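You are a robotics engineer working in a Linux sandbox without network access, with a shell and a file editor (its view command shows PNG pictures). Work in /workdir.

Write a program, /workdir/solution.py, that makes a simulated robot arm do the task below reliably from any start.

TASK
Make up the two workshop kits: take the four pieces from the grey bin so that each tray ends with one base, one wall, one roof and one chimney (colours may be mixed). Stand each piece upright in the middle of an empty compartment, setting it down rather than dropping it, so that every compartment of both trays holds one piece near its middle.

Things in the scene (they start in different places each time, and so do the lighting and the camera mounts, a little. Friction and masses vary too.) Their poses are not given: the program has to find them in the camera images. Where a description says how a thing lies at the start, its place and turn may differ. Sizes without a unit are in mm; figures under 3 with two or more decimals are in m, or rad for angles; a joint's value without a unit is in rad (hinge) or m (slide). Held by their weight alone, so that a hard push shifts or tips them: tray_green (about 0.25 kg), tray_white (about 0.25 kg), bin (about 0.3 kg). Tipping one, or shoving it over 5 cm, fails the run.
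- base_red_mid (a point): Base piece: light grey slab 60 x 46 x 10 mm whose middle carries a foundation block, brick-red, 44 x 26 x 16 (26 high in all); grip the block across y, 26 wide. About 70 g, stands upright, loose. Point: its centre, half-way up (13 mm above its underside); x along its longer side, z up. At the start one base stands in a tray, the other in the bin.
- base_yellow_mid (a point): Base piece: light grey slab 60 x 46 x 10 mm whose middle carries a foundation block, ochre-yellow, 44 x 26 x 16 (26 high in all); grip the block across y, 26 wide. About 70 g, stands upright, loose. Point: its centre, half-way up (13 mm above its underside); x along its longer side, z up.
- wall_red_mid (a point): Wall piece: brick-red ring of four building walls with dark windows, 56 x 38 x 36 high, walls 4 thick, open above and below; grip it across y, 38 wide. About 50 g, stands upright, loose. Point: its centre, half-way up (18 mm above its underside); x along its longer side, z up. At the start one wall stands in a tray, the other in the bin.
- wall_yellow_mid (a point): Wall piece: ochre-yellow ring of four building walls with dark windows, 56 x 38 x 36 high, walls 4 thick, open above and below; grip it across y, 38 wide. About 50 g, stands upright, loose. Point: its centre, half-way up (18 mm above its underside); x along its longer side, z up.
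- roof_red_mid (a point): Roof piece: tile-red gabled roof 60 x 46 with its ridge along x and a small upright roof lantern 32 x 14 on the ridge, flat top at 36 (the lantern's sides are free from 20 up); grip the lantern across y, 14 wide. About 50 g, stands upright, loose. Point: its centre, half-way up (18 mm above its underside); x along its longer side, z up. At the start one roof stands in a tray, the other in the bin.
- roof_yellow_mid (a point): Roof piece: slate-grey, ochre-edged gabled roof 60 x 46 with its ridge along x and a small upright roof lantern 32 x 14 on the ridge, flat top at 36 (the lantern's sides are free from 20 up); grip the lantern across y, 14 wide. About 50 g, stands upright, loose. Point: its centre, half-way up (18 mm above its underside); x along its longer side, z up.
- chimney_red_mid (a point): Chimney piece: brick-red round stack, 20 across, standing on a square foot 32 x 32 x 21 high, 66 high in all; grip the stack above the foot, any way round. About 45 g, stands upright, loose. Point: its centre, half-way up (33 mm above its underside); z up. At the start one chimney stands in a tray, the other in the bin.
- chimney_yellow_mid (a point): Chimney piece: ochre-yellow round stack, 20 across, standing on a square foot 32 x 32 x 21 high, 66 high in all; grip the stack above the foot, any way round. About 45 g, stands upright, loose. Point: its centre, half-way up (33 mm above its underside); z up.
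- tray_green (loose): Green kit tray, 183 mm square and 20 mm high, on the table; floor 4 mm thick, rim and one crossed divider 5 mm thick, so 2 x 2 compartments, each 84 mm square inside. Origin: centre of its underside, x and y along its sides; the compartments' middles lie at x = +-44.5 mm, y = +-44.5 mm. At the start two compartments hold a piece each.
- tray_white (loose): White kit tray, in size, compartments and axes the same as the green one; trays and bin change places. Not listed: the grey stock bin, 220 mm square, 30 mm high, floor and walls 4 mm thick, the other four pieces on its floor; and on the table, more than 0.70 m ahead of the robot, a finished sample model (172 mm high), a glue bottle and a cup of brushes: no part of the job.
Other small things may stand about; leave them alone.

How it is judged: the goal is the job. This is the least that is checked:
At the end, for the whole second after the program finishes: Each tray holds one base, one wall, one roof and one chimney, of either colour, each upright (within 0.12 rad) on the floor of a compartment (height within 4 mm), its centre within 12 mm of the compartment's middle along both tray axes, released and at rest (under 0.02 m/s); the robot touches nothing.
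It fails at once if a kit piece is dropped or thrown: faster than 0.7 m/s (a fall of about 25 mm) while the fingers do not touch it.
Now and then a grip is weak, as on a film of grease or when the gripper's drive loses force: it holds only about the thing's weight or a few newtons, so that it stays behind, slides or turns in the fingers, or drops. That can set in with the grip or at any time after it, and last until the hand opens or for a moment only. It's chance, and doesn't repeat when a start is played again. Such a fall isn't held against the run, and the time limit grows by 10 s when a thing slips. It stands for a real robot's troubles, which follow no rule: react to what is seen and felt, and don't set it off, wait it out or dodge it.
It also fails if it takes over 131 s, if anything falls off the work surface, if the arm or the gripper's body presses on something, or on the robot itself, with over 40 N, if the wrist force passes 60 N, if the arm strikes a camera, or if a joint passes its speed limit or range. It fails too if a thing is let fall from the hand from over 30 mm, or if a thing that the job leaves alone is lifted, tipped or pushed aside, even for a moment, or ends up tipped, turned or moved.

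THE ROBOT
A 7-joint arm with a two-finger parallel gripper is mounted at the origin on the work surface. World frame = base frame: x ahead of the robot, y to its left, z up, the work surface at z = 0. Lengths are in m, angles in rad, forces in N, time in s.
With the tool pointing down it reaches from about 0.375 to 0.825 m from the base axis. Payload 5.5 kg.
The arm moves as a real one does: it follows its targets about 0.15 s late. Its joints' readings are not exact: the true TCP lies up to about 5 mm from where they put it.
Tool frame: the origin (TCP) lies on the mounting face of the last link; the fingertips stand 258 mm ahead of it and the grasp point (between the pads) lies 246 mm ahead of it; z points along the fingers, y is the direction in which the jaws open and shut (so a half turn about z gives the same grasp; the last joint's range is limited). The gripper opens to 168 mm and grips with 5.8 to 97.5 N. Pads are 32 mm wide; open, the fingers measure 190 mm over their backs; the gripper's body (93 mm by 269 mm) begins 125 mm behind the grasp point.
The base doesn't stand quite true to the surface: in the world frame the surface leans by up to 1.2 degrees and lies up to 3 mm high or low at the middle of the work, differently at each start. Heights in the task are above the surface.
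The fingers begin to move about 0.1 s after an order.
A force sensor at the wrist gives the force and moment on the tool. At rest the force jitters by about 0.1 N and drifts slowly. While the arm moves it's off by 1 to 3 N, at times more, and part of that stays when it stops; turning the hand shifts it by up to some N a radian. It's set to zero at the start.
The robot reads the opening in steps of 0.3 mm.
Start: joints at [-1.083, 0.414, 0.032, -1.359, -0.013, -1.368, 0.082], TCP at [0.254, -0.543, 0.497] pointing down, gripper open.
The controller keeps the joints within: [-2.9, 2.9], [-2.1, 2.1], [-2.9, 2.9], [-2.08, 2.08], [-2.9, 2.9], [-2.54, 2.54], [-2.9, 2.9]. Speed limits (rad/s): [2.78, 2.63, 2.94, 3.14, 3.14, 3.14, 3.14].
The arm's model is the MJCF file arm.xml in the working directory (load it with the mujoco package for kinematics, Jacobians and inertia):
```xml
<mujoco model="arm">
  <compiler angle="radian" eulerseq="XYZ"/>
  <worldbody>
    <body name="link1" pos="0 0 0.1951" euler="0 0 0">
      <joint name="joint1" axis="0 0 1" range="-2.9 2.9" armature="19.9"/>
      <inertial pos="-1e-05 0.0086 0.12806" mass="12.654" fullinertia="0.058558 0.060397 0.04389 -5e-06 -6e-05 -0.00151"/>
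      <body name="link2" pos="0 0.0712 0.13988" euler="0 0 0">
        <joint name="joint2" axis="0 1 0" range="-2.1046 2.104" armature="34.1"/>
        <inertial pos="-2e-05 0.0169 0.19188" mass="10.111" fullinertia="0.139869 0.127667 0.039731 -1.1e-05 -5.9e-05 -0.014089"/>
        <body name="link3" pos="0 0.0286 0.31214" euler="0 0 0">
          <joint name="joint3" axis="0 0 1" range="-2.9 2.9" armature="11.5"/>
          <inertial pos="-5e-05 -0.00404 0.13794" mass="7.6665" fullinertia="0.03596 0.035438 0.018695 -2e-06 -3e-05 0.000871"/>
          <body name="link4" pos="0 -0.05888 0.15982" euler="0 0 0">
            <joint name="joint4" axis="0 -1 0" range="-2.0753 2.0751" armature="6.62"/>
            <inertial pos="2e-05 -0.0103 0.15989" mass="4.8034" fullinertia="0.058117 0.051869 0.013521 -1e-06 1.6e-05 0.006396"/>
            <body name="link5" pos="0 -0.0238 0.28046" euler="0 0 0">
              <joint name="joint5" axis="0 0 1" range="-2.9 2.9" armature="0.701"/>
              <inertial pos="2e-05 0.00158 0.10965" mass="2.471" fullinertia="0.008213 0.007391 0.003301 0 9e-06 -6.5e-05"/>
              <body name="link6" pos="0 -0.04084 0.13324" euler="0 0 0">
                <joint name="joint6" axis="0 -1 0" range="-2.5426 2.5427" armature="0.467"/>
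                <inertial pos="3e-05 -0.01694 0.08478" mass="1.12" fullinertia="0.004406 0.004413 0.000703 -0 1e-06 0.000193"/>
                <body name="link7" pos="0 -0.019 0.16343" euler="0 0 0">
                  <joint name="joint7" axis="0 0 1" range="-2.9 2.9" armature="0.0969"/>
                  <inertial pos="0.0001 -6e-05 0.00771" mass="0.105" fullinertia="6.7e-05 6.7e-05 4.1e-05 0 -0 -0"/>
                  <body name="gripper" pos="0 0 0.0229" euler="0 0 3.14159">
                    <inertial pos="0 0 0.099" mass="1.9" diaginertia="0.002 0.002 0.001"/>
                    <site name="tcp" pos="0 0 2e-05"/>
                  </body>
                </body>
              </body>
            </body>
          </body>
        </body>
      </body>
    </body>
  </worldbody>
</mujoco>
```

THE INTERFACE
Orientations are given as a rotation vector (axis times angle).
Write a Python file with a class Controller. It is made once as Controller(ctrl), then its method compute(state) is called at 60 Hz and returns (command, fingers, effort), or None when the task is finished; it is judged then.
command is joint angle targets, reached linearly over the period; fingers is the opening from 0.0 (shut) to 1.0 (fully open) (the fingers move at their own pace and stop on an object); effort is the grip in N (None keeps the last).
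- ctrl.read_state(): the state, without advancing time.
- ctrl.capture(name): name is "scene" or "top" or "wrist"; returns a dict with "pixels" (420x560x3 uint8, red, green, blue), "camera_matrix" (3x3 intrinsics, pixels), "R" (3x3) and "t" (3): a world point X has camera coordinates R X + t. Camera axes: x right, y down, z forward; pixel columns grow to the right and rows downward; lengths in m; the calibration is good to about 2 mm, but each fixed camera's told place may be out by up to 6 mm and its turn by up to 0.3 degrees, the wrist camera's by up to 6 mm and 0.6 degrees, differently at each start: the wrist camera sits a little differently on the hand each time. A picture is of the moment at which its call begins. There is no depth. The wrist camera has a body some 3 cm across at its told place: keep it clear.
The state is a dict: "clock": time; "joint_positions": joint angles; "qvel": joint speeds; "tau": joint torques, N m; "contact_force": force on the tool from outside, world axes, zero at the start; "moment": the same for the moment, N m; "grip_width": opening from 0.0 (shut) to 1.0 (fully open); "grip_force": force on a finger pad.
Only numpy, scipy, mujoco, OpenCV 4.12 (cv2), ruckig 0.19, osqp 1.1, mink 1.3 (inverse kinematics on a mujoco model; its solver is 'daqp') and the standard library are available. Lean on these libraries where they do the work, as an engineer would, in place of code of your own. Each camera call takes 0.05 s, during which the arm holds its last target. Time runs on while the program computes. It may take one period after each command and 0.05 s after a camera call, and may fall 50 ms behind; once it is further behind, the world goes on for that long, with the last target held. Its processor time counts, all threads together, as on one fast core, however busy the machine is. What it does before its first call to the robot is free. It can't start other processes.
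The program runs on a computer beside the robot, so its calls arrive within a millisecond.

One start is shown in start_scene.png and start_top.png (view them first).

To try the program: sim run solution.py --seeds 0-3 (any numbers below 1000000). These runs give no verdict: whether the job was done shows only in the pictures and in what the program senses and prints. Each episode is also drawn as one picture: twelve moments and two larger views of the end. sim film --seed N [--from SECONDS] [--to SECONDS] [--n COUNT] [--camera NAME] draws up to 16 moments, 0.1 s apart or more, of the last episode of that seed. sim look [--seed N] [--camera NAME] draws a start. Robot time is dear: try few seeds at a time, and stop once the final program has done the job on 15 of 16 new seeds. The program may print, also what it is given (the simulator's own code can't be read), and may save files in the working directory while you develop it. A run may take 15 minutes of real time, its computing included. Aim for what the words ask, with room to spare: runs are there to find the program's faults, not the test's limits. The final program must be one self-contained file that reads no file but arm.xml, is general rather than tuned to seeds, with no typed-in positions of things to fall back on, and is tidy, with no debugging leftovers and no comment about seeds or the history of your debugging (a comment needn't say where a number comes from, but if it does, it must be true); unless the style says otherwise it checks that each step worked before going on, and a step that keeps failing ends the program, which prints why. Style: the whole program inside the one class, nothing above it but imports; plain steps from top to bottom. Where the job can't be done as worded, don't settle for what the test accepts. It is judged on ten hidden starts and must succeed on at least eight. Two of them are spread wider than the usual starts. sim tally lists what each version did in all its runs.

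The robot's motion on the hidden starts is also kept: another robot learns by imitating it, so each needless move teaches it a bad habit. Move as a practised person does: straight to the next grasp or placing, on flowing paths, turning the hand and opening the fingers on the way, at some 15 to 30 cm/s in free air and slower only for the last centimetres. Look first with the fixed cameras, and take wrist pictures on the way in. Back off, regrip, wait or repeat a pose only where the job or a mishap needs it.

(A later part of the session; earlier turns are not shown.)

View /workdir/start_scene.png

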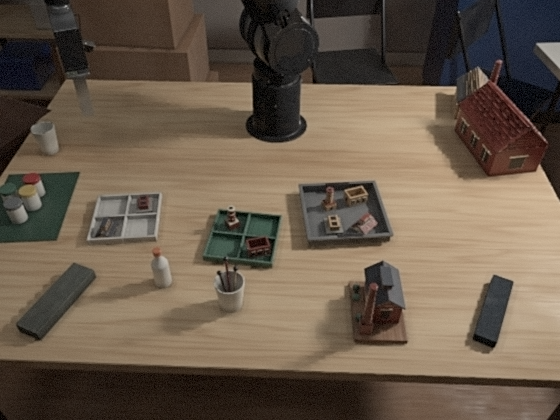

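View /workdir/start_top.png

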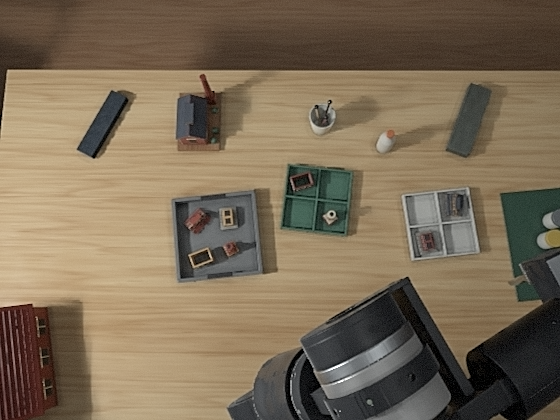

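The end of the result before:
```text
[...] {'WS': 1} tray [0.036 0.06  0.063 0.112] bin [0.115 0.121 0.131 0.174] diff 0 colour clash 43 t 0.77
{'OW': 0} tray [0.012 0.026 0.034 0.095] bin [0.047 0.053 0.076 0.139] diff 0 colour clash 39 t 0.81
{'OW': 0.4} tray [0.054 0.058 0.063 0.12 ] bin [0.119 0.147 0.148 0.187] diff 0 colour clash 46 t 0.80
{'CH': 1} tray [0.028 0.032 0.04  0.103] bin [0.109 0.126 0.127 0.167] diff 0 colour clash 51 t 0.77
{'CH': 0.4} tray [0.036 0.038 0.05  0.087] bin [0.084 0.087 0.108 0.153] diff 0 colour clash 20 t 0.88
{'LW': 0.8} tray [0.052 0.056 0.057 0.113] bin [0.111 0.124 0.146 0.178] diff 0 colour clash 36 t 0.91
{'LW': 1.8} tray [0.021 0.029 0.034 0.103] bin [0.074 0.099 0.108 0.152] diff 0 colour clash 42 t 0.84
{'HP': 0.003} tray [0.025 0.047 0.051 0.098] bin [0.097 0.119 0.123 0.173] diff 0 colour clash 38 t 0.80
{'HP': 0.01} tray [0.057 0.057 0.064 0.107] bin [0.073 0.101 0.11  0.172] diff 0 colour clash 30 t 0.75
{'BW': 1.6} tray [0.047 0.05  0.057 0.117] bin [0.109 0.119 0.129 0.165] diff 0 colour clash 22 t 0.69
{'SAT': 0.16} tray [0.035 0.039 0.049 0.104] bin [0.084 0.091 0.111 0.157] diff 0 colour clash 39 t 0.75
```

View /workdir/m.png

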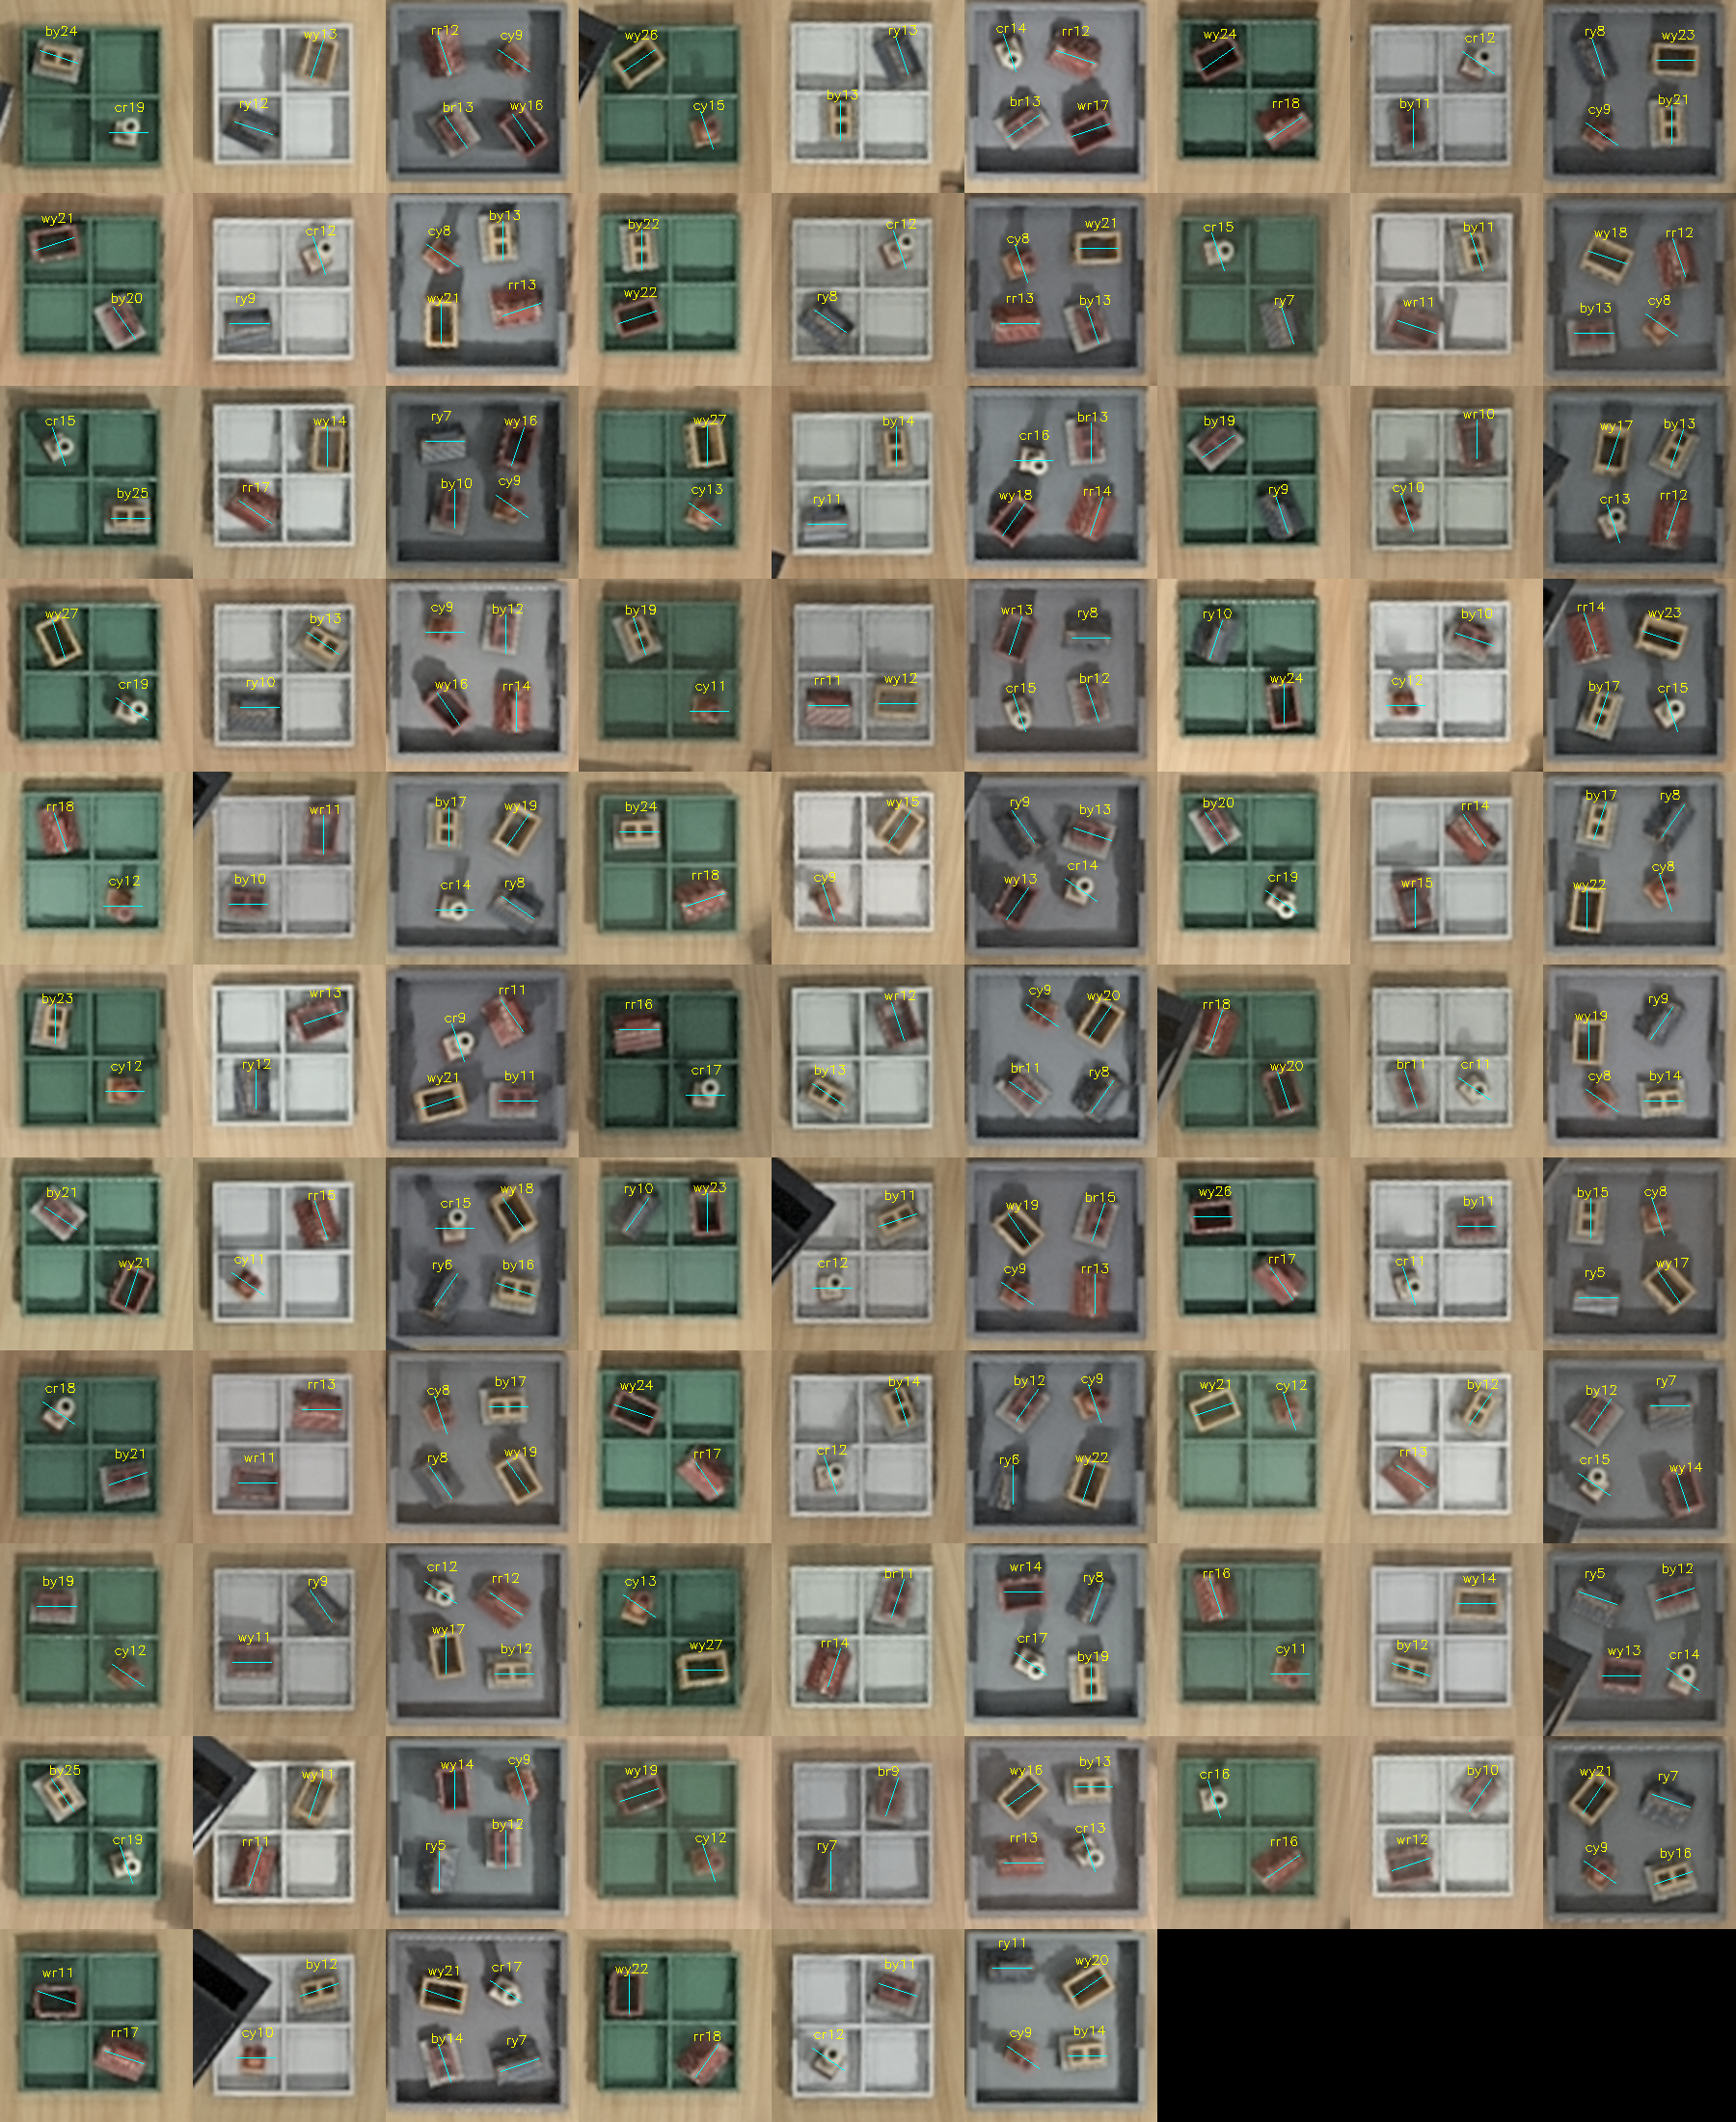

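```bash
cd /workdir; cat > solution.py <<'E'
import itertools
from types import SimpleNamespace

import cv2
import mink
import mujoco
import numpy as np
import ruckig
from scipy import fft


class Controller:
    """Makes up the two kits.

    The job is the generator `job`; each of its yields hands one control period to the arm.
    A hand pose is (x, y, z of the fingertips' middle, yaw, pitch about the jaw axis).
    A piece's pose (origin: middle of its underside) is kept in the frame of a tray or the bin.
    """

    KINDS = ("chimney", "wall", "roof", "base")
    SIZE = dict(chimney=(.032, .032, .066), wall=(.056, .038, .036),
                roof=(.060, .046, .036), base=(.060, .046, .026))
    GRIP_WIDTH = dict(chimney=.020, wall=.038, roof=.014, base=.026)
    GRIP_HEIGHT = dict(chimney=.036, wall=.018, roof=.024, base=.014)  # fingertips over underside
    BOX = dict(green=(.0915, .020), white=(.0915, .020), bin=(.116, .030))  # half side, rim height
    FLOOR_RGB = dict(green=(52, 82, 62), white=(135, 133, 129), bin=(92, 91, 91), table=(165, 135, 100))
    FLOOR = .004
    CELLS = [np.array([x, y]) for x in (-.0445, .0445) for y in (-.0445, .0445)]
    STROKE = .168  # the gripper's full opening
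    EFFORT = 18.
    SPEED = .28

    class Failure(Exception):
        """The job can't go on."""

    def __init__(self, ctrl):
        cv2.setNumThreads(1)
        spec = mujoco.MjSpec.from_file("arm.xml")
        spec.body("gripper").add_site(name="tips", pos=[0, 0, .258])
        for joint, limit in zip(spec.joints, (2.9, 2.1, 2.9, 2.07, 2.9, 2.54, 2.9)):
            joint.range = [.03 - limit, limit - .03]
        model = spec.compile()
        self.commanded, self.measured = mink.Configuration(model), mink.Configuration(model)
        self.reach = mink.FrameTask("tips", "site", position_cost=10., orientation_cost=1.)
        self.posture = mink.PostureTask(model, cost=[0, 0, .05, 0, 0, 0, 0])
        self.posture.set_target(np.zeros(7))
        self.limits = [mink.ConfigurationLimit(model, gain=.3)]
        self.shapes = self.model_pieces()
        self.ctrl = ctrl
        self.sense()
        self.commanded.update(np.array(self.state["joint_positions"]))
        self.goal, self.strokes, self.opening = self.hand.copy(), [], self.STROKE
        self.time, self.lead, self.clock = 0., 0., self.state["clock"]
        self.camera_fix, self.boxes, self.pieces = np.eye(4), {}, []
        self.steps = self.job()

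    def compute(self, state):
        self.sense()
        try:
            next(self.steps)
        except StopIteration:
            return None
        except self.Failure as why:
            print("Giving up:", why)
            return None
        return self.joint_targets(), self.opening / self.STROKE, self.EFFORT

    # ---------------------------------------------------------------- the job

    def job(self):
        self.calibrate_wrist_camera()
        views = [self.fixed_view("top"), self.fixed_view("scene")]
        frames = self.find_boxes(views)
        yield from self.find_pieces(views, frames)
        self.share_out_compartments()

        while todo := [piece for piece in self.pieces if not self.is_home(piece)]:
            piece = todo[0]
            piece.tries += 1
            if piece.tries > 5:
                raise self.Failure(f"the {piece.kind} would not go into its compartment")
            if (yield from self.pick(piece)) and (yield from self.place(piece)):
                continue
            raise self.Failure("mishap")

        yield from self.wait(self.time_left() + .15)
        print("Both kits are made up.")

    def share_out_compartments(self):
        """Sends each bin piece to the tray that lacks its kind, far compartments first."""
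        stock = self.boxes["bin"][:3, 3]
        for piece in self.pieces:
            if piece.home is None:
                tray = next(name for name in ("green", "white") if not any(
                    p.box == name and p.kind == piece.kind for p in self.pieces))
                free = [(tray, i) for i in range(4) if all(p.home != (tray, i) for p in self.pieces)]
                piece.home = max(free, key=lambda cell: np.linalg.norm(self.cell_pose(cell)[:3, 3] - stock))

    def is_home(self, piece):
        tray, cell = piece.home
        return (piece.box == tray and piece.pose[2, 2] > .99
                and np.abs(piece.pose[:2, 3] - self.CELLS[cell]).max() < .010)

    def pick(self, piece):
        """Goes to the piece, looks on the way in, and grips it. True if it is held."""
        width = self.GRIP_WIDTH[piece.kind]
        grasp = self.grasp_pose(piece)
        self.opening = width + .018
        self.travel(grasp, hover=self.SIZE[piece.kind][2] - self.GRIP_HEIGHT[piece.kind] + .025)
        for near in (.09, .015):
            view = yield from self.look_on_the_way(self.world(piece)[:3, 3], near)
            seen = self.refit_box(view, piece.box) and (yield from self.refit_piece(view, piece, .016))
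            if seen:
                break
        else:
            return self.mishap(f"the {piece.kind} is not where it was")

        self.descend(self.grasp_pose(piece))
        if (yield from self.feel(self.time_left() + .05, 8.)):
            return self.mishap(f"the fingers met something beside the {piece.kind}")
        yield from self.close_fingers()
        if abs(self.width - width) > .005:
            return self.mishap(f"the fingers closed to {self.width * 1000:.0f} mm on the {piece.kind}")
        piece.held = np.linalg.inv(self.tool) @ self.world(piece)
        piece.held[1, 3] = 0
        return True

    def place(self, piece):
        """Carries the piece to its compartment, sets it down and checks it. True if it stands there."""
        tray, width = piece.home[0], self.width
        self.travel(self.place_pose(piece), hover=.035, load=piece)
        for near in (.09, .015):
            view = yield from self.look_on_the_way(self.cell_pose(piece.home)[:3, 3], near, piece)
            if self.width < width - .005:
                return self.mishap(f"the {piece.kind} slipped out of the fingers")
            if self.refit_box(view, tray):
                break
        else:
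            raise self.Failure(f"the {tray} tray can't be made out")

        self.descend(self.place_pose(piece) + [0, 0, .004, 0, 0])
        self.stroke([0, 0, -.012, 0, 0], .015, delay=self.time_left() - .2)
        touched = yield from self.feel(self.time_left() + .15, 3.5)
        if self.width < width - .005:
            return self.mishap(f"the {piece.kind} slipped out of the fingers")
        if not touched:
            return self.mishap(f"no floor felt under the {piece.kind}")
        pose = np.linalg.inv(self.boxes[tray]) @ self.tool @ piece.held
        self.log("touch", pose[:3, 3])
        piece.box, piece.pose = tray, self.frame([*pose[:2, 3], self.FLOOR], self.yaw_of(pose))

        self.opening = width + .014
        yield from self.wait(.2)
        rise = self.stroke([0, 0, self.height_over(self.goal, self.goal) - self.goal[2], 0, 0], .2)
        yield from self.wait(rise - .25)
        view = yield from self.wrist_view()
        if not (yield from self.refit_piece(view, piece, .016)):
            return self.mishap(f"the {piece.kind} does not stand where it was put")
        return True

    def log(self, *a):
        pass

    def mishap(self, what):
        print(f"{self.state['clock']:.1f} s: {what}")
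        return False

    # ---------------------------------------------------------------- where the hand goes

    def world(self, piece):
        return self.boxes[piece.box] @ piece.pose

    def cell_pose(self, cell):
        return self.boxes[cell[0]] @ self.frame([*self.CELLS[cell[1]], self.FLOOR])

    def grasp_pose(self, piece):
        pose = self.world(piece)
        tips = (pose @ [0, 0, self.GRIP_HEIGHT[piece.kind], 1])[:3]
        step = np.pi / 2 if piece.kind == "chimney" else np.pi
        return np.r_[tips, self.easiest_yaw(tips, self.yaw_of(pose), step), 0]

    def place_pose(self, piece):
        cell = self.cell_pose(piece.home)
        yaw = self.easiest_yaw(cell[:3, 3] + [0, 0, piece.held[2, 3]], self.yaw_of(cell), np.pi / 2)
        tips = cell[:3, 3] - self.hand_frame([0, 0, 0, yaw, 0])[:3, :3] @ piece.held[:3, 3]
        return np.r_[tips, yaw, 0]

    def easiest_yaw(self, tips, yaw, step):
        """Of the yaws `step` apart, the nearest that suits the wrist's range and keeps the
        gripper's body off the tall things that stand beyond x = 0.70."""
        bearing = np.arctan2(tips[1], tips[0])

        def cost(option):
            overhang = tips[0] + .135 * abs(np.sin(option)) + .047 * abs(np.cos(option)) - .70
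            return abs(option - self.goal[3]) + 40 * max(overhang, 0) + 10 * max(abs(option - bearing) - 2.4, 0)
        return min(yaw + step * np.arange(-4, 5), key=cost)

    def height_over(self, start, end, load=None):
        """The fingertip height that clears the rims and the pieces along a straight path."""
        path = np.linspace(start[:2], end[:2], 30)
        top = max(box[2, 3] + .030 for box in self.boxes.values())
        for piece in self.pieces:
            corners = self.corners(piece.kind, self.world(piece))
            if piece is not load and np.linalg.norm(path[:, None] - corners[:, :2], axis=2).min() < .055:
                top = max(top, corners[:, 2].max())
        if load is None:
            return top + .035
        return top + .020 + self.tool[2, 3] - self.corners(load.kind, self.tool @ load.held)[:, 2].min()

    # ---------------------------------------------------------------- motion

    def travel(self, pose, hover, load=None):
        """Up, across and down to `hover` above the pose, each part blending into the next."""
        cruise = max(self.height_over(self.goal, pose, load), pose[2] + hover + .015)
        if cruise > self.goal[2] + .002:
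            self.stroke([0, 0, cruise - self.goal[2], 0, 0], .22)
        across = (pose - self.goal) * [1, 1, 0, 1, 1]
        start = max(self.time_left() - .3, 0)
        duration = self.stroke(across, self.SPEED, delay=start)
        if self.goal[2] > cruise + .04:
            sink = self.goal[2] - cruise - .02
            self.stroke([0, 0, -sink, 0, 0], sink / max(.6 * duration, .7), delay=start + .3 * duration)
        self.stroke([0, 0, pose[2] + hover - self.goal[2], 0, 0], .12, delay=start + max(duration - .3, 0))

    def descend(self, pose):
        """Takes up what the last picture showed, then comes straight down onto the pose."""
        self.stroke((pose - self.goal) * [1, 1, 0, 1, 1], .15)
        aside = max(s.start + s.profile.duration for s in self.strokes if s.delta[2] == 0) - self.time
        self.stroke([0, 0, pose[2] - self.goal[2], 0, 0], .10, delay=max(aside - .15, self.time_left() - .3))

    def stroke(self, delta, speed, delay=0.):
        """Adds one jerk-limited straight move on top of those under way; returns its duration."""
        delta = np.array(delta, float)
        length = max(np.linalg.norm(delta[:3]), .2 * abs(delta[3]), .4 * abs(delta[4]), 1e-4)
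        wish, profile = ruckig.InputParameter(1), ruckig.Trajectory(1)
        wish.current_position, wish.target_position = [0.], [1.]
        wish.max_velocity, wish.max_acceleration, wish.max_jerk = [speed / length], [.8 / length], [6. / length]
        ruckig.Ruckig(1).calculate(wish, profile)
        self.strokes.append(SimpleNamespace(start=self.time + max(delay, 0), delta=delta, profile=profile))
        self.goal = self.goal + delta
        return profile.duration

    def time_left(self):
        return max([0.] + [s.start + s.profile.duration - self.time for s in self.strokes])

    def hand_target(self, time):
        pose = self.goal.copy()
        for s in self.strokes:
            pose -= s.delta * (1 - s.profile.at_time(min(max(time - s.start, 0), s.profile.duration))[0][0])
        return pose

    def joint_targets(self):
        clock = self.ctrl.read_state()["clock"]
        self.time, self.clock = self.time + min(clock - self.clock, .07), clock
        self.strokes = [s for s in self.strokes if s.start + s.profile.duration > self.time]
        self.reach.set_target(mink.SE3.from_matrix(self.hand_frame(self.hand_target(self.time + self.lead))))
        for _ in range(2):
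            step = mink.solve_ik(self.commanded, [self.reach, self.posture], 1., "daqp", .02, limits=self.limits)
            self.commanded.integrate_inplace(step, 1.)
        return self.commanded.q

    def sense(self):
        self.state = self.ctrl.read_state()
        self.measured.update(np.array(self.state["joint_positions"]))
        self.tool = self.measured.get_transform_frame_to_world("tips", "site").as_matrix()
        self.hand = np.r_[self.tool[:3, 3], np.arctan2(self.tool[0, 1], -self.tool[1, 1]), 0]
        self.width = self.state["grip_width"] * self.STROKE

    def wait(self, seconds):
        end = self.time + seconds
        while self.time < end:
            yield

    def feel(self, seconds, threshold):
        """Lets the motion run, but halts it and returns True when something pushes the hand up."""
        end, forces = self.time + seconds, []
        while self.time < end:
            forces.append(self.state["contact_force"][2])
            if forces[-1] - np.median(forces[-20:]) > threshold:
                self.goal, self.strokes = self.hand_target(self.time), []
                self.goal[2] = self.hand[2]
                return True
            yield
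        return False

    def close_fingers(self):
        self.opening = 0.
        end, widths = self.time + 1.5, []
        yield from self.wait(.2)
        while self.time < end and (len(widths) < 4 or np.ptp(widths[-4:]) > .0004):
            widths.append(self.width)
            yield

    # ---------------------------------------------------------------- pictures

    def make_view(self, shot, fix=np.eye(4)):
        """A picture with its projection, its viewpoint and a mask of the pixels the robot leaves free."""
        extrinsic = fix @ np.vstack([np.c_[shot["R"], shot["t"]], [0, 0, 0, 1]])
        rgb = shot["pixels"].astype(np.float32)
        return SimpleNamespace(rgb=rgb, smooth=cv2.GaussianBlur(rgb, (0, 0), .5), free=np.ones(rgb.shape[:2], np.float32),
                               P=shot["camera_matrix"] @ extrinsic[:3], eye=np.linalg.inv(extrinsic)[:, 3])

    def fixed_view(self, name):
        view = self.make_view(self.ctrl.capture(name))
        links = self.measured.data.xpos[2:]
        for point in np.linspace(links[:-1], links[1:], 6).reshape(-1, 3):
            radius = .075 * 540 / (view.P[2] @ np.r_[point, 1])
            cv2.circle(view.free, np.rint(self.project(view.P, point)).astype(int).tolist(), int(radius), 0, -1)
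        return view

    def wrist_view(self, load=None):
        self.lead = .025  # the arm holds its target while the picture is taken
        yield
        self.lead = 0.
        view = self.make_view(self.ctrl.capture("wrist"), self.camera_fix)
        view.tool = self.tool
        view.free[305:] = 0
        for side in (-1, 1):
            finger = itertools.product((-.018, .018), side * (self.width / 2 + np.array([-.002, .016])), (-.14, .002))
            self.mask(view, np.array(list(finger)) @ self.tool[:3, :3].T + self.tool[:3, 3])
        if load is not None:
            self.mask(view, self.corners(load.kind, self.tool @ load.held))
        return view

    def mask(self, view, points):
        cv2.fillConvexPoly(view.free, cv2.convexHull(np.rint(self.project(view.P, points)).astype(np.int32)), 0)

    def look_on_the_way(self, point, near, load=None):
        """A wrist picture as soon as the hand is near its goal and the point lies ahead of the fingers."""
        while self.time_left() > 0:
            distance = np.linalg.norm((self.hand - self.goal)[:2])
            ahead = self.tool[:3, 0] @ (point - self.tool[:3, 3])
            turning = abs(self.wrap(self.hand[3] - self.goal[3]))
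            if distance < near and turning < .5 and (ahead > -.01 or distance < .015):
                break
            yield
        return (yield from self.wrist_view(load))

    def calibrate_wrist_camera(self):
        """Corrects the camera's told mounting by fitting the edges of the two finger pads."""
        shot = self.ctrl.capture("wrist")
        tool = np.c_[shot["R"], shot["t"]] @ self.tool
        edges = []
        for side in (-1, 1):
            corners = [tool @ [x, side * self.width / 2, z, 1]
                       for x, z in ((.0145, -.0015), (-.0145, -.0015), (-.0145, -.046))][::side]
            edges += [corners[:2], corners[1:]]
        view = self.make_view(dict(shot, R=np.eye(3), t=np.zeros(3)))
        fix, support = self.fit_edges(view, view.rgb[..., 0], np.eye(4), edges, [.004] * 3 + [.005] * 3, 12)
        self.log("calib", fix[:3, 3], support)
        if support > .7:
            self.camera_fix = fix

    # ---------------------------------------------------------------- finding the trays and the bin

    def find_boxes(self, views):
        """Finds three squares that are not wood. Returns each one's pose as every view sees it."""
        res, corner, shape = .005, np.array([.15, -.70]), (150, 280)
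        maps, weight = 0, 1e-3
        for view in views:
            rgb, free = self.rectify(view, self.frame([*corner, .015]), res, shape)
            wood = np.median(rgb.reshape(-1, 3), axis=0)
            total = rgb.sum(axis=2) + 20
            warmth = (rgb[..., 0] - rgb[..., 2]) / total * (wood.sum() + 20) / (wood[0] - wood[2])
            light = total / wood.sum()
            plain = np.clip((.7 - warmth) * 4, 0, 1)
            green = np.clip(((rgb[..., 1] - rgb[..., 0]) / total - .02) * 30, 0, 1)
            maps = maps + free * np.array([plain + green,
                                           plain * (1 + (1 - green) * np.clip(3 * light - 1.8, -1, 2)),
                                           plain * (1 + (1 - green) * np.clip(8 * light - 2, 0, 1))])
            weight = weight + free
        maps = (maps / weight).astype(np.float32)

        y, x = np.mgrid[-36:37, -36:37] * res
        frames = {}
        for name, likeness in zip(self.BOX, maps):
            half, best = self.BOX[name][0], (-np.inf,)
            for yaw in np.radians(np.arange(-45, 45, 5)):
                out = np.maximum(abs(x * np.cos(yaw) + y * np.sin(yaw)), abs(y * np.cos(yaw) - x * np.sin(yaw))) - half
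                inside, ring = (out < 0) * (1 + 2 * (out > -.012)), (out > 0) & (out < .016)
                kernel = (inside / inside.sum() - ring / ring.sum()).astype(np.float32)
                _, score, _, spot = cv2.minMaxLoc(cv2.filter2D(likeness, -1, kernel))
                best = max(best, (score, spot, yaw))
            score, spot, yaw = best
            if score < .5:
                raise self.Failure(f"the {name} container is not in sight")
            for other in maps:
                cv2.circle(other, spot, int(half / res), 0, -1)
            rough = self.frame([*corner + res * np.array(spot), 0], yaw)
            fits = [self.fit_box(view, name, rough, [.02, .02, .001, .001, .001, .1], 7) for view in views]
            frames[name] = [pose for pose, _ in fits]
            self.boxes[name] = max(fits, key=lambda fit: fit[1])[0]
            self.log("box", name, score, [f[1] for f in fits], self.boxes[name][:3, 3])
        return frames

    def refit_box(self, view, name):
        pose, support = self.fit_box(view, name, self.boxes[name], [.02, .02, .01, .008, .008, .05], 22)
        self.log("refit", name, (pose - self.boxes[name])[:3, 3], pose[:3, 3], np.degrees(pose[:2, 2]), support)
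        if support > .35:
            self.boxes[name] = pose
        return support > .35

    def fit_box(self, view, name, pose, sigma, reach):
        """Fits the outline of a tray or the bin against the warmer wood around it."""
        half, rim = self.BOX[name]
        eye = (np.linalg.inv(pose) @ view.eye)[:2]
        corners = np.array([[1, 1], [-1, 1], [-1, -1], [1, -1]])
        edges = []
        for a, b in zip(corners, np.roll(corners, -1, axis=0)):
            side, z = max((half, rim), (min(half, .110), 0),
                          key=lambda edge: (edge[0] - eye @ (a + b) / 2) / (view.eye[2] - edge[1]))
            edges.append([[*a * side, z], [*b * side, z]])
        return self.fit_edges(view, view.rgb[..., 0] - view.rgb[..., 2], pose, edges, sigma, reach)

    def fit_edges(self, view, image, pose, edges, sigma, reach):
        """Moves a pose until its straight edges lie on steps in the image (brighter to their right).
        Returns the pose and the share of edge points that found such a step."""
        edges, prior = np.array(edges), 1 / np.square(sigma)
        points = np.linspace(edges[:, 0], edges[:, 1], 28, axis=1)[:, 2:-2].reshape(-1, 3)
        tangents = np.repeat(edges[:, 1] - edges[:, 0], 24, axis=0) * .01
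        rows, x = np.arange(len(points)), np.zeros(6)

        def moved(x):
            step = self.frame(x[:3])
            step[:3, :3] = cv2.Rodrigues(x[3:])[0]
            return pose @ step

        for window in (reach, 5, 3, 2, 2):
            uv = self.project(view.P @ moved(x), points)
            along = self.project(view.P @ moved(x), points + tangents) - uv
            along /= np.linalg.norm(along, axis=1, keepdims=True)
            normal = along[:, ::-1] * [-1, 1]
            offsets = np.arange(-window - 1, window + 1.1, .5)
            grid = uv[:, None] + offsets[:, None] * normal[:, None]
            profile = sum(cv2.remap(image, np.float32(grid + k * along[:, None]), None, cv2.INTER_LINEAR)
                          for k in (-1, 0, 1)) / 3
            free = cv2.erode(cv2.remap(view.free, np.float32(grid), None, cv2.INTER_NEAREST), np.ones((1, 7)))
            steps, offsets = np.maximum(profile[:, 4:] - profile[:, :-4], 0) * free[:, 2:-2], offsets[2:-2]
            if window == reach:  # first the best shift of the whole outline
                shifts = np.mgrid[-reach:reach + 1, -reach:reach + 1].reshape(2, -1).T
                columns = np.clip(np.rint(2 * (shifts @ normal.T + reach)).astype(int), 0, len(offsets) - 1)
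                votes = cv2.dilate(np.minimum(steps, 30), np.ones((1, 5)))[rows, columns].sum(axis=1)
                error, strength = normal @ shifts[votes.argmax()], np.ones(len(points))
            else:
                peak = np.clip((steps * np.exp(-.5 * (offsets / window) ** 2)).argmax(axis=1), 2, len(offsets) - 3)
                around = peak[:, None] + np.arange(-2, 3)
                error = np.average(offsets[around], axis=1, weights=steps[rows[:, None], around] ** 2 + 1e-6)
                strength = np.clip(steps[rows, peak] / 15 - .3, 0, 1)
            jacobian = np.stack([((self.project(view.P @ moved(x + h), points) - uv) * normal).sum(axis=1) / 1e-4
                                 for h in np.eye(6) * 1e-4], axis=1)
            dx = np.zeros(6)
            for scale in (3, 1.5, .7, .5):
                weighted = jacobian.T * strength / (1 + ((error - jacobian @ dx) / scale) ** 2) ** 2
                dx = np.linalg.solve(weighted @ jacobian + np.diag(prior), weighted @ error - prior * x)
            x += dx
        return moved(x), np.mean(strength * (abs(error - jacobian @ dx) < 1))

    # ---------------------------------------------------------------- finding the pieces

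    def find_pieces(self, views, frames):
        """Scores every shape all over each container, then takes the best whole arrangement:
        one piece of each kind in the bin, the other of each kind in a tray, two to a tray."""
        options = [(key, self.frame([0, 0, 0], yaw)) for key in self.shapes
                   for yaw in np.radians(np.arange(0, 90, 30) if key[0] == "chimney" else np.arange(0, 180, 18))]
        found = {(place, kind): [] for place in ("bin", "trays") for kind in self.KINDS}
        for name in self.BOX:
            span, res, scores = (.08 if name == "bin" else .055), .0025, 0
            for view, frame in zip(views, frames[name]):
                scores = scores + (yield from self.match(view, frame @ self.frame([0, 0, self.FLOOR]), name, options, span, res))
            grid = np.stack(np.meshgrid(*[np.linspace(-span, span, scores.shape[1])] * 2), axis=2)
            for kind, (cell, middle) in itertools.product(self.KINDS, enumerate(self.CELLS)):
                inside = np.abs(grid - middle).max(axis=2) < (.045 if name == "bin" else .013)
                best = {}
                for (key, turn), score in zip(options, scores):
                    if key[0] == kind and score[inside].max() > best.get(key[1], (-np.inf,))[0]:
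                        best[key[1]] = score[inside].max(), self.frame([*grid[inside][score[inside].argmax()], self.FLOOR]) @ turn
                score, pose = max(best.values(), key=lambda b: b[0])
                found["bin" if name == "bin" else "trays", kind].append(SimpleNamespace(
                    kind=kind, box=name, pose=pose, home=None if name == "bin" else (name, cell), tries=0,
                    score=score, redness=best["red"][0] - best["yellow"][0]))

        def possible(pieces):
            return sum(p.box == "green" for p in pieces) == sum(p.box == "white" for p in pieces) and all(
                a.box != b.box or np.linalg.norm(a.pose[:2, 3] - b.pose[:2, 3]) > .045
                for a, b in itertools.combinations(pieces, 2))

        for place in ("bin", "trays"):
            ranked = sorted(itertools.product(*[found[place, kind] for kind in self.KINDS]),
                            key=lambda pieces: -sum(p.score for p in pieces))
            self.pieces += next(filter(possible, ranked), ())
        if len(self.pieces) < 8:
            raise self.Failure("the eight pieces can't be told apart")
        for a, b in zip(self.pieces[:4], self.pieces[4:]):
            a.colour, b.colour = ("red", "yellow") if a.redness > b.redness else ("yellow", "red")

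    def refit_piece(self, view, piece, span):
        """Refines a piece's place and yaw in a wrist picture. False if it isn't there."""
        pose = piece.pose
        for turns, span, res in ((np.arange(-90, 90, 15), span, .002), (np.arange(-10, 11, 4), .004, .001)):
            options = [((piece.kind, piece.colour), self.frame(-pose[:3, 3] * 0, yaw) @ self.frame(-pose[:3, 3]) @ pose)
                       for yaw in np.radians(turns)]
            scores = yield from self.match(view, self.boxes[piece.box] @ self.frame(pose[:3, 3]), piece.box, options, span, res)
            k, row, column = np.unravel_index(scores.argmax(), scores.shape)
            pose = self.frame(pose[:3, 3] + [column * res - span, row * res - span, 0]) @ options[k][1]
        self.log("piece", piece.kind, piece.colour, (pose - piece.pose)[:2, 3], np.degrees(self.yaw_of(pose) - self.yaw_of(piece.pose)), scores.max())
        if scores.max() > 3:
            piece.pose = pose
        return scores.max() > 3

    def match(self, view, frame, floor, options, span, res):
        """For each (shape, pose) option, how well it fits the picture at every shift within
        +-span of the frame's origin. Drawings and picture are compared on a level plane."""
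        level, half, shifts = .028, int(.05 / res), round(span / res)
        n = fft.next_fast_len(2 * (half + shifts) + 1, real=True)
        corner = frame @ self.frame([-(half + shifts) * res, -(half + shifts) * res, level])
        rgb, free = self.rectify(view, corner, res, (n, n))
        seen = self.features(rgb, res)
        seen[:3] -= np.median(seen[:3, ::2, ::2].reshape(3, -1), axis=1)[:, None, None]
        seen = fft.rfft2(seen * free)
        eye, scores = (np.linalg.inv(frame) @ view.eye)[:3], []
        for count, (key, pose) in enumerate(options):
            drawn = self.features(self.draw(key, pose, eye, level, res, half, self.FLOOR_RGB[floor]), res)
            drawn -= drawn[:, :1, :1]
            overlap = fft.irfft2((seen * fft.rfft2(drawn, (n, n)).conj()).sum(axis=0), (n, n))
            scores.append(overlap[:2 * shifts + 1, :2 * shifts + 1] * 1000 * res / np.linalg.norm(drawn))
            if count % 6 == 5:
                yield
        return np.array(scores)

    @staticmethod
    def rectify(view, corner, res, shape):
        """The picture and its mask, resampled on the x-y plane of a frame."""
        homography = view.P @ corner @ np.array([[res, 0, 0], [0, res, 0], [0, 0, 0], [0, 0, 1]])
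        flags = cv2.WARP_INVERSE_MAP | cv2.INTER_LINEAR
        return (cv2.warpPerspective(view.smooth, homography, shape, flags=flags, borderMode=cv2.BORDER_REPLICATE),
                cv2.warpPerspective(view.free, homography, shape, flags=flags))

    @staticmethod
    def features(rgb, res):
        """Local contrast in lightness and two hues, and the direction of edges."""
        colour = cv2.transform(cv2.log(rgb + 25), np.float32([[.3, .3, .3], [1.2, -1.2, 0], [.55, .85, -1.4]]))
        window = 2 * round(.012 / res) + 1
        contrast = colour - cv2.transform(cv2.blur(colour, (window, window)), np.diag([1, .6, .6]))
        gx, gy = cv2.Sobel(colour, -1, 1, 0, scale=.25), cv2.Sobel(colour, -1, 0, 1, scale=.25)
        xx, yy, xy = (cv2.transform(g, np.ones((1, 3))) for g in (gx * gx, gy * gy, gx * gy))
        gain = .35 / (xx + yy + .08 ** 2)
        return np.stack([*cv2.split(contrast), cv2.blur((xx - yy) * gain, (3, 3)), cv2.blur(2 * xy * gain, (3, 3))])

    def draw(self, key, pose, eye, level, res, half, floor):
        """A piece as seen from `eye`, projected onto the plane z = level."""
        shape, size = self.shapes[key], 2 * half + 1
        points, normals = shape.points @ pose[:3, :3].T + pose[:3, 3], shape.normals @ pose[:3, :3].T
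        xy = eye[:2] + (points[:, :2] - eye[:2]) * (eye[2] - level) / (eye[2] - points[:, 2:])
        pixels = np.rint(((xy / res + half) * 3 + 1) * 16).astype(np.int32)
        colours = np.where(shape.colours > 0, shape.colours * (.65 + .35 * normals[:, 2:]), np.multiply(floor, .45)).tolist()
        image = cv2.merge([np.full((3 * size, 3 * size), c, np.uint8) for c in floor])
        for k in np.flatnonzero(((eye - points[shape.starts[:-1]]) * normals).sum(axis=1) > 0):
            cv2.fillConvexPoly(image, pixels[shape.starts[k]:shape.starts[k + 1]], colours[k], cv2.LINE_8, 4)
        return cv2.GaussianBlur(np.float32(cv2.resize(image, (size, size), interpolation=cv2.INTER_AREA)), (0, 0), .6)

    @staticmethod
    def model_pieces():
        """The eight pieces as coloured faces (mm), listed from the bottom up."""
        red, ochre, cream, dark, slab = (135, 72, 63), (180, 142, 92), (168, 160, 136), (66, 63, 62), (132, 130, 118)
        shade = (0, 0, 0)  # drawn as the floor in shadow

        def rect(a, b, x=0):
            return np.array([[a, b], [-a, b], [-a, -b], [a, -b]]) / 2 + [x, 0]

        def disc(diameter):
            return np.array([[np.cos(a), np.sin(a)] for a in np.arange(12) * np.pi / 6]) * diameter / 2

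        def lid(outline, z, colour):
            return [([[*p, z] for p in outline], colour)]

        def sides(outline, low, high, colour):
            return [([[*a, low], [*b, low], [*b, high], [*a, high]], colour)
                    for a, b in zip(outline, np.roll(outline, -1, axis=0))]

        def prism(outline, low, high, colour, top=None):
            return lid(outline[::-1], low, colour) + sides(outline, low, high, colour) + lid(outline, high, top or colour)

        faces = {}
        for name, paint, trim, tile, cap, ridge in (("red", red, cream, (112, 58, 50), (145, 78, 68), (125, 85, 68)),
                                                    ("yellow", ochre, red, (56, 57, 63), (80, 83, 93), (92, 78, 60))):
            faces["base", name] = (prism(rect(59, 45), 0, 10, slab) + prism(rect(44, 26), 10, 26, paint)
                                   + lid(rect(15, 16, 10), 26, dark) + lid(rect(15, 16, -10), 26, dark))
            outer, inner = rect(56, 38), rect(48, 30)
            faces["wall", name] = lid(inner, 0, shade) + sides(inner[::-1], 0, 36, paint) + sides(outer, 0, 36, paint)
            for k in range(4):
                faces["wall", name] += lid([outer[k - 1], outer[k], inner[k], inner[k - 1]], 36, paint)
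            roof, slope = prism(rect(60, 46), 0, 3, tile), np.linspace([23, 3], [0, 24], 12)
            for turn in ([1, 1, 1], [-1, -1, 1]):
                roof.append((np.array([[30, -23, 3], [30, 23, 3], [30, 0, 24]]) * turn, ridge))
                for k, (a, b) in enumerate(zip(slope, slope[1:])):
                    roof.append((np.array([[30, *a], [-30, *a], [-30, *b], [30, *b]]) * turn,
                                 np.multiply(ridge if k > 7 else tile, 1 + .15 * (-1) ** k)))
            faces["roof", name] = roof + prism(rect(33, 15), 20, 36, ridge, cap)
            faces["chimney", name] = (prism(rect(32, 32), 0, 21, paint) + lid(rect(28, 28), 21, trim)
                                      + sides(disc(20), 21, 62, paint) + prism(disc(22), 62, 66, trim) + lid(disc(12), 66, dark))

        shapes = {}
        for key, listed in faces.items():
            polygons = [np.array(polygon) / 1000 for polygon, _ in listed]
            normals = np.array([np.cross(p[1] - p[0], p[2] - p[1]) for p in polygons])
            shapes[key] = SimpleNamespace(points=np.vstack(polygons), starts=np.cumsum([0] + [len(p) for p in polygons]),
                                          normals=normals / np.linalg.norm(normals, axis=1, keepdims=True),
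                                          colours=np.array([colour for _, colour in listed], float))
        return shapes

    # ---------------------------------------------------------------- geometry

    @staticmethod
    def frame(position, yaw=0., pitch=0.):
        pose = np.eye(4)
        pose[:3, :3] = cv2.Rodrigues(np.array([0., 0., yaw]))[0] @ cv2.Rodrigues(np.array([0., pitch, 0.]))[0]
        pose[:3, 3] = position
        return pose

    def hand_frame(self, pose):
        return self.frame(pose[:3], pose[3], pose[4]) @ np.diag([1., -1., -1., 1.])

    def corners(self, kind, pose):
        box = np.array(list(itertools.product((-.5, .5), (-.5, .5), (0, 1)))) * self.SIZE[kind]
        return box @ pose[:3, :3].T + pose[:3, 3]

    @staticmethod
    def project(matrix, points):
        image = points @ matrix[:, :3].T + matrix[:, 3]
        return image[..., :2] / image[..., 2:]

    @staticmethod
    def yaw_of(pose):
        return np.arctan2(pose[1, 0], pose[0, 0])

    @staticmethod
    def wrap(angle):
        return (angle + np.pi) % (2 * np.pi) - np.pi
E
cat > devtail.py <<'E'

import pickle, time as _t
np.set_printoptions(precision=4,suppress=True,linewidth=200)
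Base=Controller
class Spy:
    def __init__(s,c): s.c=c; s.pics=[]
    def read_state(s): return s.c.read_state()
    def capture(s,n):
        st=s.c.read_state(); d=s.c.capture(n); s.pics.append(dict(d,name=n,state=st)); return d
class Controller(Base):
    def __init__(s,c):
        s.spy=Spy(c); s.rec=[]; s.lines=[]; super().__init__(s.spy)
    def log(s,*a):
        s.lines.append('%.2f '%s.state['clock']+' '.join(('%.2f'%x if isinstance(x,(float,np.floating)) else str(x)) for x in a))
    def mishap(s,w):
        s.log('MISHAP',w); return super().mishap(w)
    def compute(s,st):
        try: r=super().compute(st)
        except Exception:
            import traceback; traceback.print_exc(file=__import__('sys').stdout); r=None
        s.rec.append((st,s.hand.copy(),s.hand_target(s.time),s.opening,s.commanded.q))
        if r is None:
            for n in('top','wrist'): s.spy.capture(n)
            tag='%06d'%(int(s.spy.pics[1]['pixels'].sum())%1000000); print('tag',tag)
            pickle.dump(dict(pics=s.spy.pics,rec=s.rec,lines=s.lines,boxes=s.boxes,pieces=s.pieces,fix=s.camera_fix),open('/workdir/data/run_%s.pkl'%tag,'wb'))
            open('/workdir/data/run_%s.txt'%tag,'w').write('\n'.join(s.lines)+'\n')
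        return r
E
cat solution.py devtail.py > dev.py; sim run dev.py --seeds 0-1; cat data/run_*.txt
```

```text
seed 0: ran (38.11 s, 0.06 s of it while the program computed)
  peaks (forces smoothed over 0.04 s; joint_speed as a share of its limit): {'wrist_N': 30.86, 'joint_speed': 0.38}
  printed:
    36.7 s: no floor felt under the wall
    Giving up: mishap
    tag 682739
seed 1: ran (35.98 s, 0.06 s of it while the program computed)
  peaks (forces smoothed over 0.04 s; joint_speed as a share of its limit): {'wrist_N': 26.92, 'joint_speed': 0.37}
  printed:
    Both kits are made up.
    tag 263030
seed 0 drawn, picture: /workdir/pics/film_38_0.png
seed 1 drawn, picture: /workdir/pics/film_38_1.png
2 run
0.00 calib [-0.0029  0.0013 -0.0003] 1.00
0.00 box green 1.19 [np.float32(0.97696686), np.float32(0.85189754)] [ 0.4558 -0.2814 -0.0001]
0.00 box white 1.55 [np.float32(0.9298722), np.float32(0.63665587)] [ 0.5619  0.0128 -0.    ]
0.00 box bin 1.14 [np.float32(0.94916743), np.float32(0.72557575)] [0.4677 0.3633 0.0001]
4.78 refit bin [ 0.0019 -0.0097 -0.0004] [ 0.4696  0.3536 -0.0003] [ 0.0352 -0.0019] 0.47
4.88 piece chimney yellow [ 0.001 -0.001] -13.00 9.64
8.22 refit white [ 0.0005 -0.0084 -0.    ] [ 0.5624  0.0044 -0.    ] [ 0.1292 -0.0213] 0.50
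9.38 touch [-0.0436 -0.0441  0.004 ]
10.18 piece chimney yellow [0. 0.] -88.00 11.58
11.84 refit bin [-0.0006  0.0003  0.0021] [0.4689 0.3539 0.0017] [ 0.3402 -0.1554] 0.61
11.94 piece wall red [0. 0.] -2.00 13.95
16.61 refit green [ 0.0023 -0.0073  0.0008] [ 0.4581 -0.2888  0.0008] [0.0343 0.0027] 0.51
17.64 touch [ 0.0441 -0.0441  0.0062]
18.38 piece wall red [0.001 0.   ] 2.00 16.64
20.98 refit bin [ 0.0001 -0.0004 -0.0015] [0.469  0.3535 0.0003] [ 0.3816 -0.0872] 0.51
21.07 piece roof red [-0.001 -0.001] 6.00 13.36
25.14 refit green [ 0.001  -0.0039 -0.0011] [ 0.4591 -0.2926 -0.0003] [ 0.0533 -0.0156] 0.41
25.96 touch [-0.0452  0.0452  0.006 ]
26.66 piece roof red [ 0.001 -0.001] 2.00 7.97
29.11 refit bin [-0.0005 -0.0001  0.0002] [0.4686 0.3534 0.0005] [ 0.489  -0.0179] 0.67
29.21 piece base red [0.001 0.001] 2.00 11.80
32.24 refit white [ 0.0001  0.     -0.0006] [ 0.5626  0.0044 -0.0007] [ 0.2676 -0.0342] 0.29
32.56 refit white [-0.      0.0007 -0.0004] [ 0.5624  0.0051 -0.0004] [ 0.2013 -0.0172] 0.39
33.51 touch [0.0451 0.0446 0.003 ]
34.29 piece base red [0.001 0.   ] 2.00 10.54
0.00 calib [ 0.0022  0.0022 -0.0005] 1.00
0.00 box green 1.18 [np.float32(0.99451995), np.float32(0.4704789)] [0.59   0.     0.0001]
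0.00 box white 1.74 [np.float32(0.9610736), np.float32(0.4040109)] [ 0.5752 -0.29    0.0001]
0.00 box bin 1.02 [np.float32(0.9822051), np.float32(0.49447563)] [0.5676 0.3008 0.0003]
4.76 refit bin [-0.01   -0.0023  0.0067] [0.5576 0.2985 0.007 ] [-0.1139 -0.1728] 0.51
4.86 piece chimney yellow [0.001 0.002] -77.00 12.29
8.11 refit green [-0.0085  0.0021  0.0022] [0.5815 0.0021 0.0022] [ 0.1026 -0.0019] 0.65
9.19 touch [ 0.045  -0.0447  0.0048]
9.97 piece chimney yellow [-0.001  0.   ] -88.00 13.77
11.56 refit bin [-0.0013  0.0011 -0.0005] [0.5563 0.2996 0.0065] [-0.0698 -0.2519] 0.75
11.66 piece wall yellow [ 0.001 -0.002] 2.00 19.99
16.21 refit white [-0.0058  0.0029 -0.0016] [ 0.5694 -0.2871 -0.0015] [ 0.0082 -0.0592] 0.51
17.16 touch [-0.0448 -0.0441  0.0046]
17.89 piece wall yellow [0.001 0.   ] -2.00 13.04
20.61 refit bin [ 0.0003  0.     -0.0003] [0.5565 0.2996 0.0062] [ 0.0285 -0.2558] 0.67
20.71 piece roof red [-0.001  0.002] 9.00 17.94
23.84 refit green [-0.002  -0.0029 -0.0004] [ 0.5795 -0.0008  0.0019] [ 0.1023 -0.0173] 0.49
24.64 touch [-0.0456  0.0442  0.0056]
25.34 piece roof red [0.    0.002] -2.00 11.68
26.09 refit bin [0.0008 0.0006 0.0004] [0.5573 0.3002 0.0066] [ 0.0335 -0.2706] 0.46
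26.19 piece base yellow [-0.002  0.002] -6.00 15.64
29.86 refit white [-0.0028 -0.0003 -0.0008] [ 0.5666 -0.2874 -0.0023] [ 0.0313 -0.0577] 0.23
30.09 refit white [-0.0023  0.0002  0.0001] [ 0.5671 -0.2868 -0.0014] [ 0.0203 -0.0613] 0.37
31.01 touch [0.044  0.0448 0.0062]
31.74 piece base yellow [-0.001  0.   ] 2.00 12.62
32.99 refit green [0.0025 0.0022 0.0015] [0.582  0.0014 0.0033] [ 0.0612 -0.2033] 0.84
33.09 piece wall red [ 0.002 -0.001] 9.00 18.05
34.54 refit green [-0.0002 -0.     -0.0002] [0.5818 0.0014 0.0031] [ 0.0906 -0.2779] 0.71
36.71 MISHAP no floor felt under the wall
```

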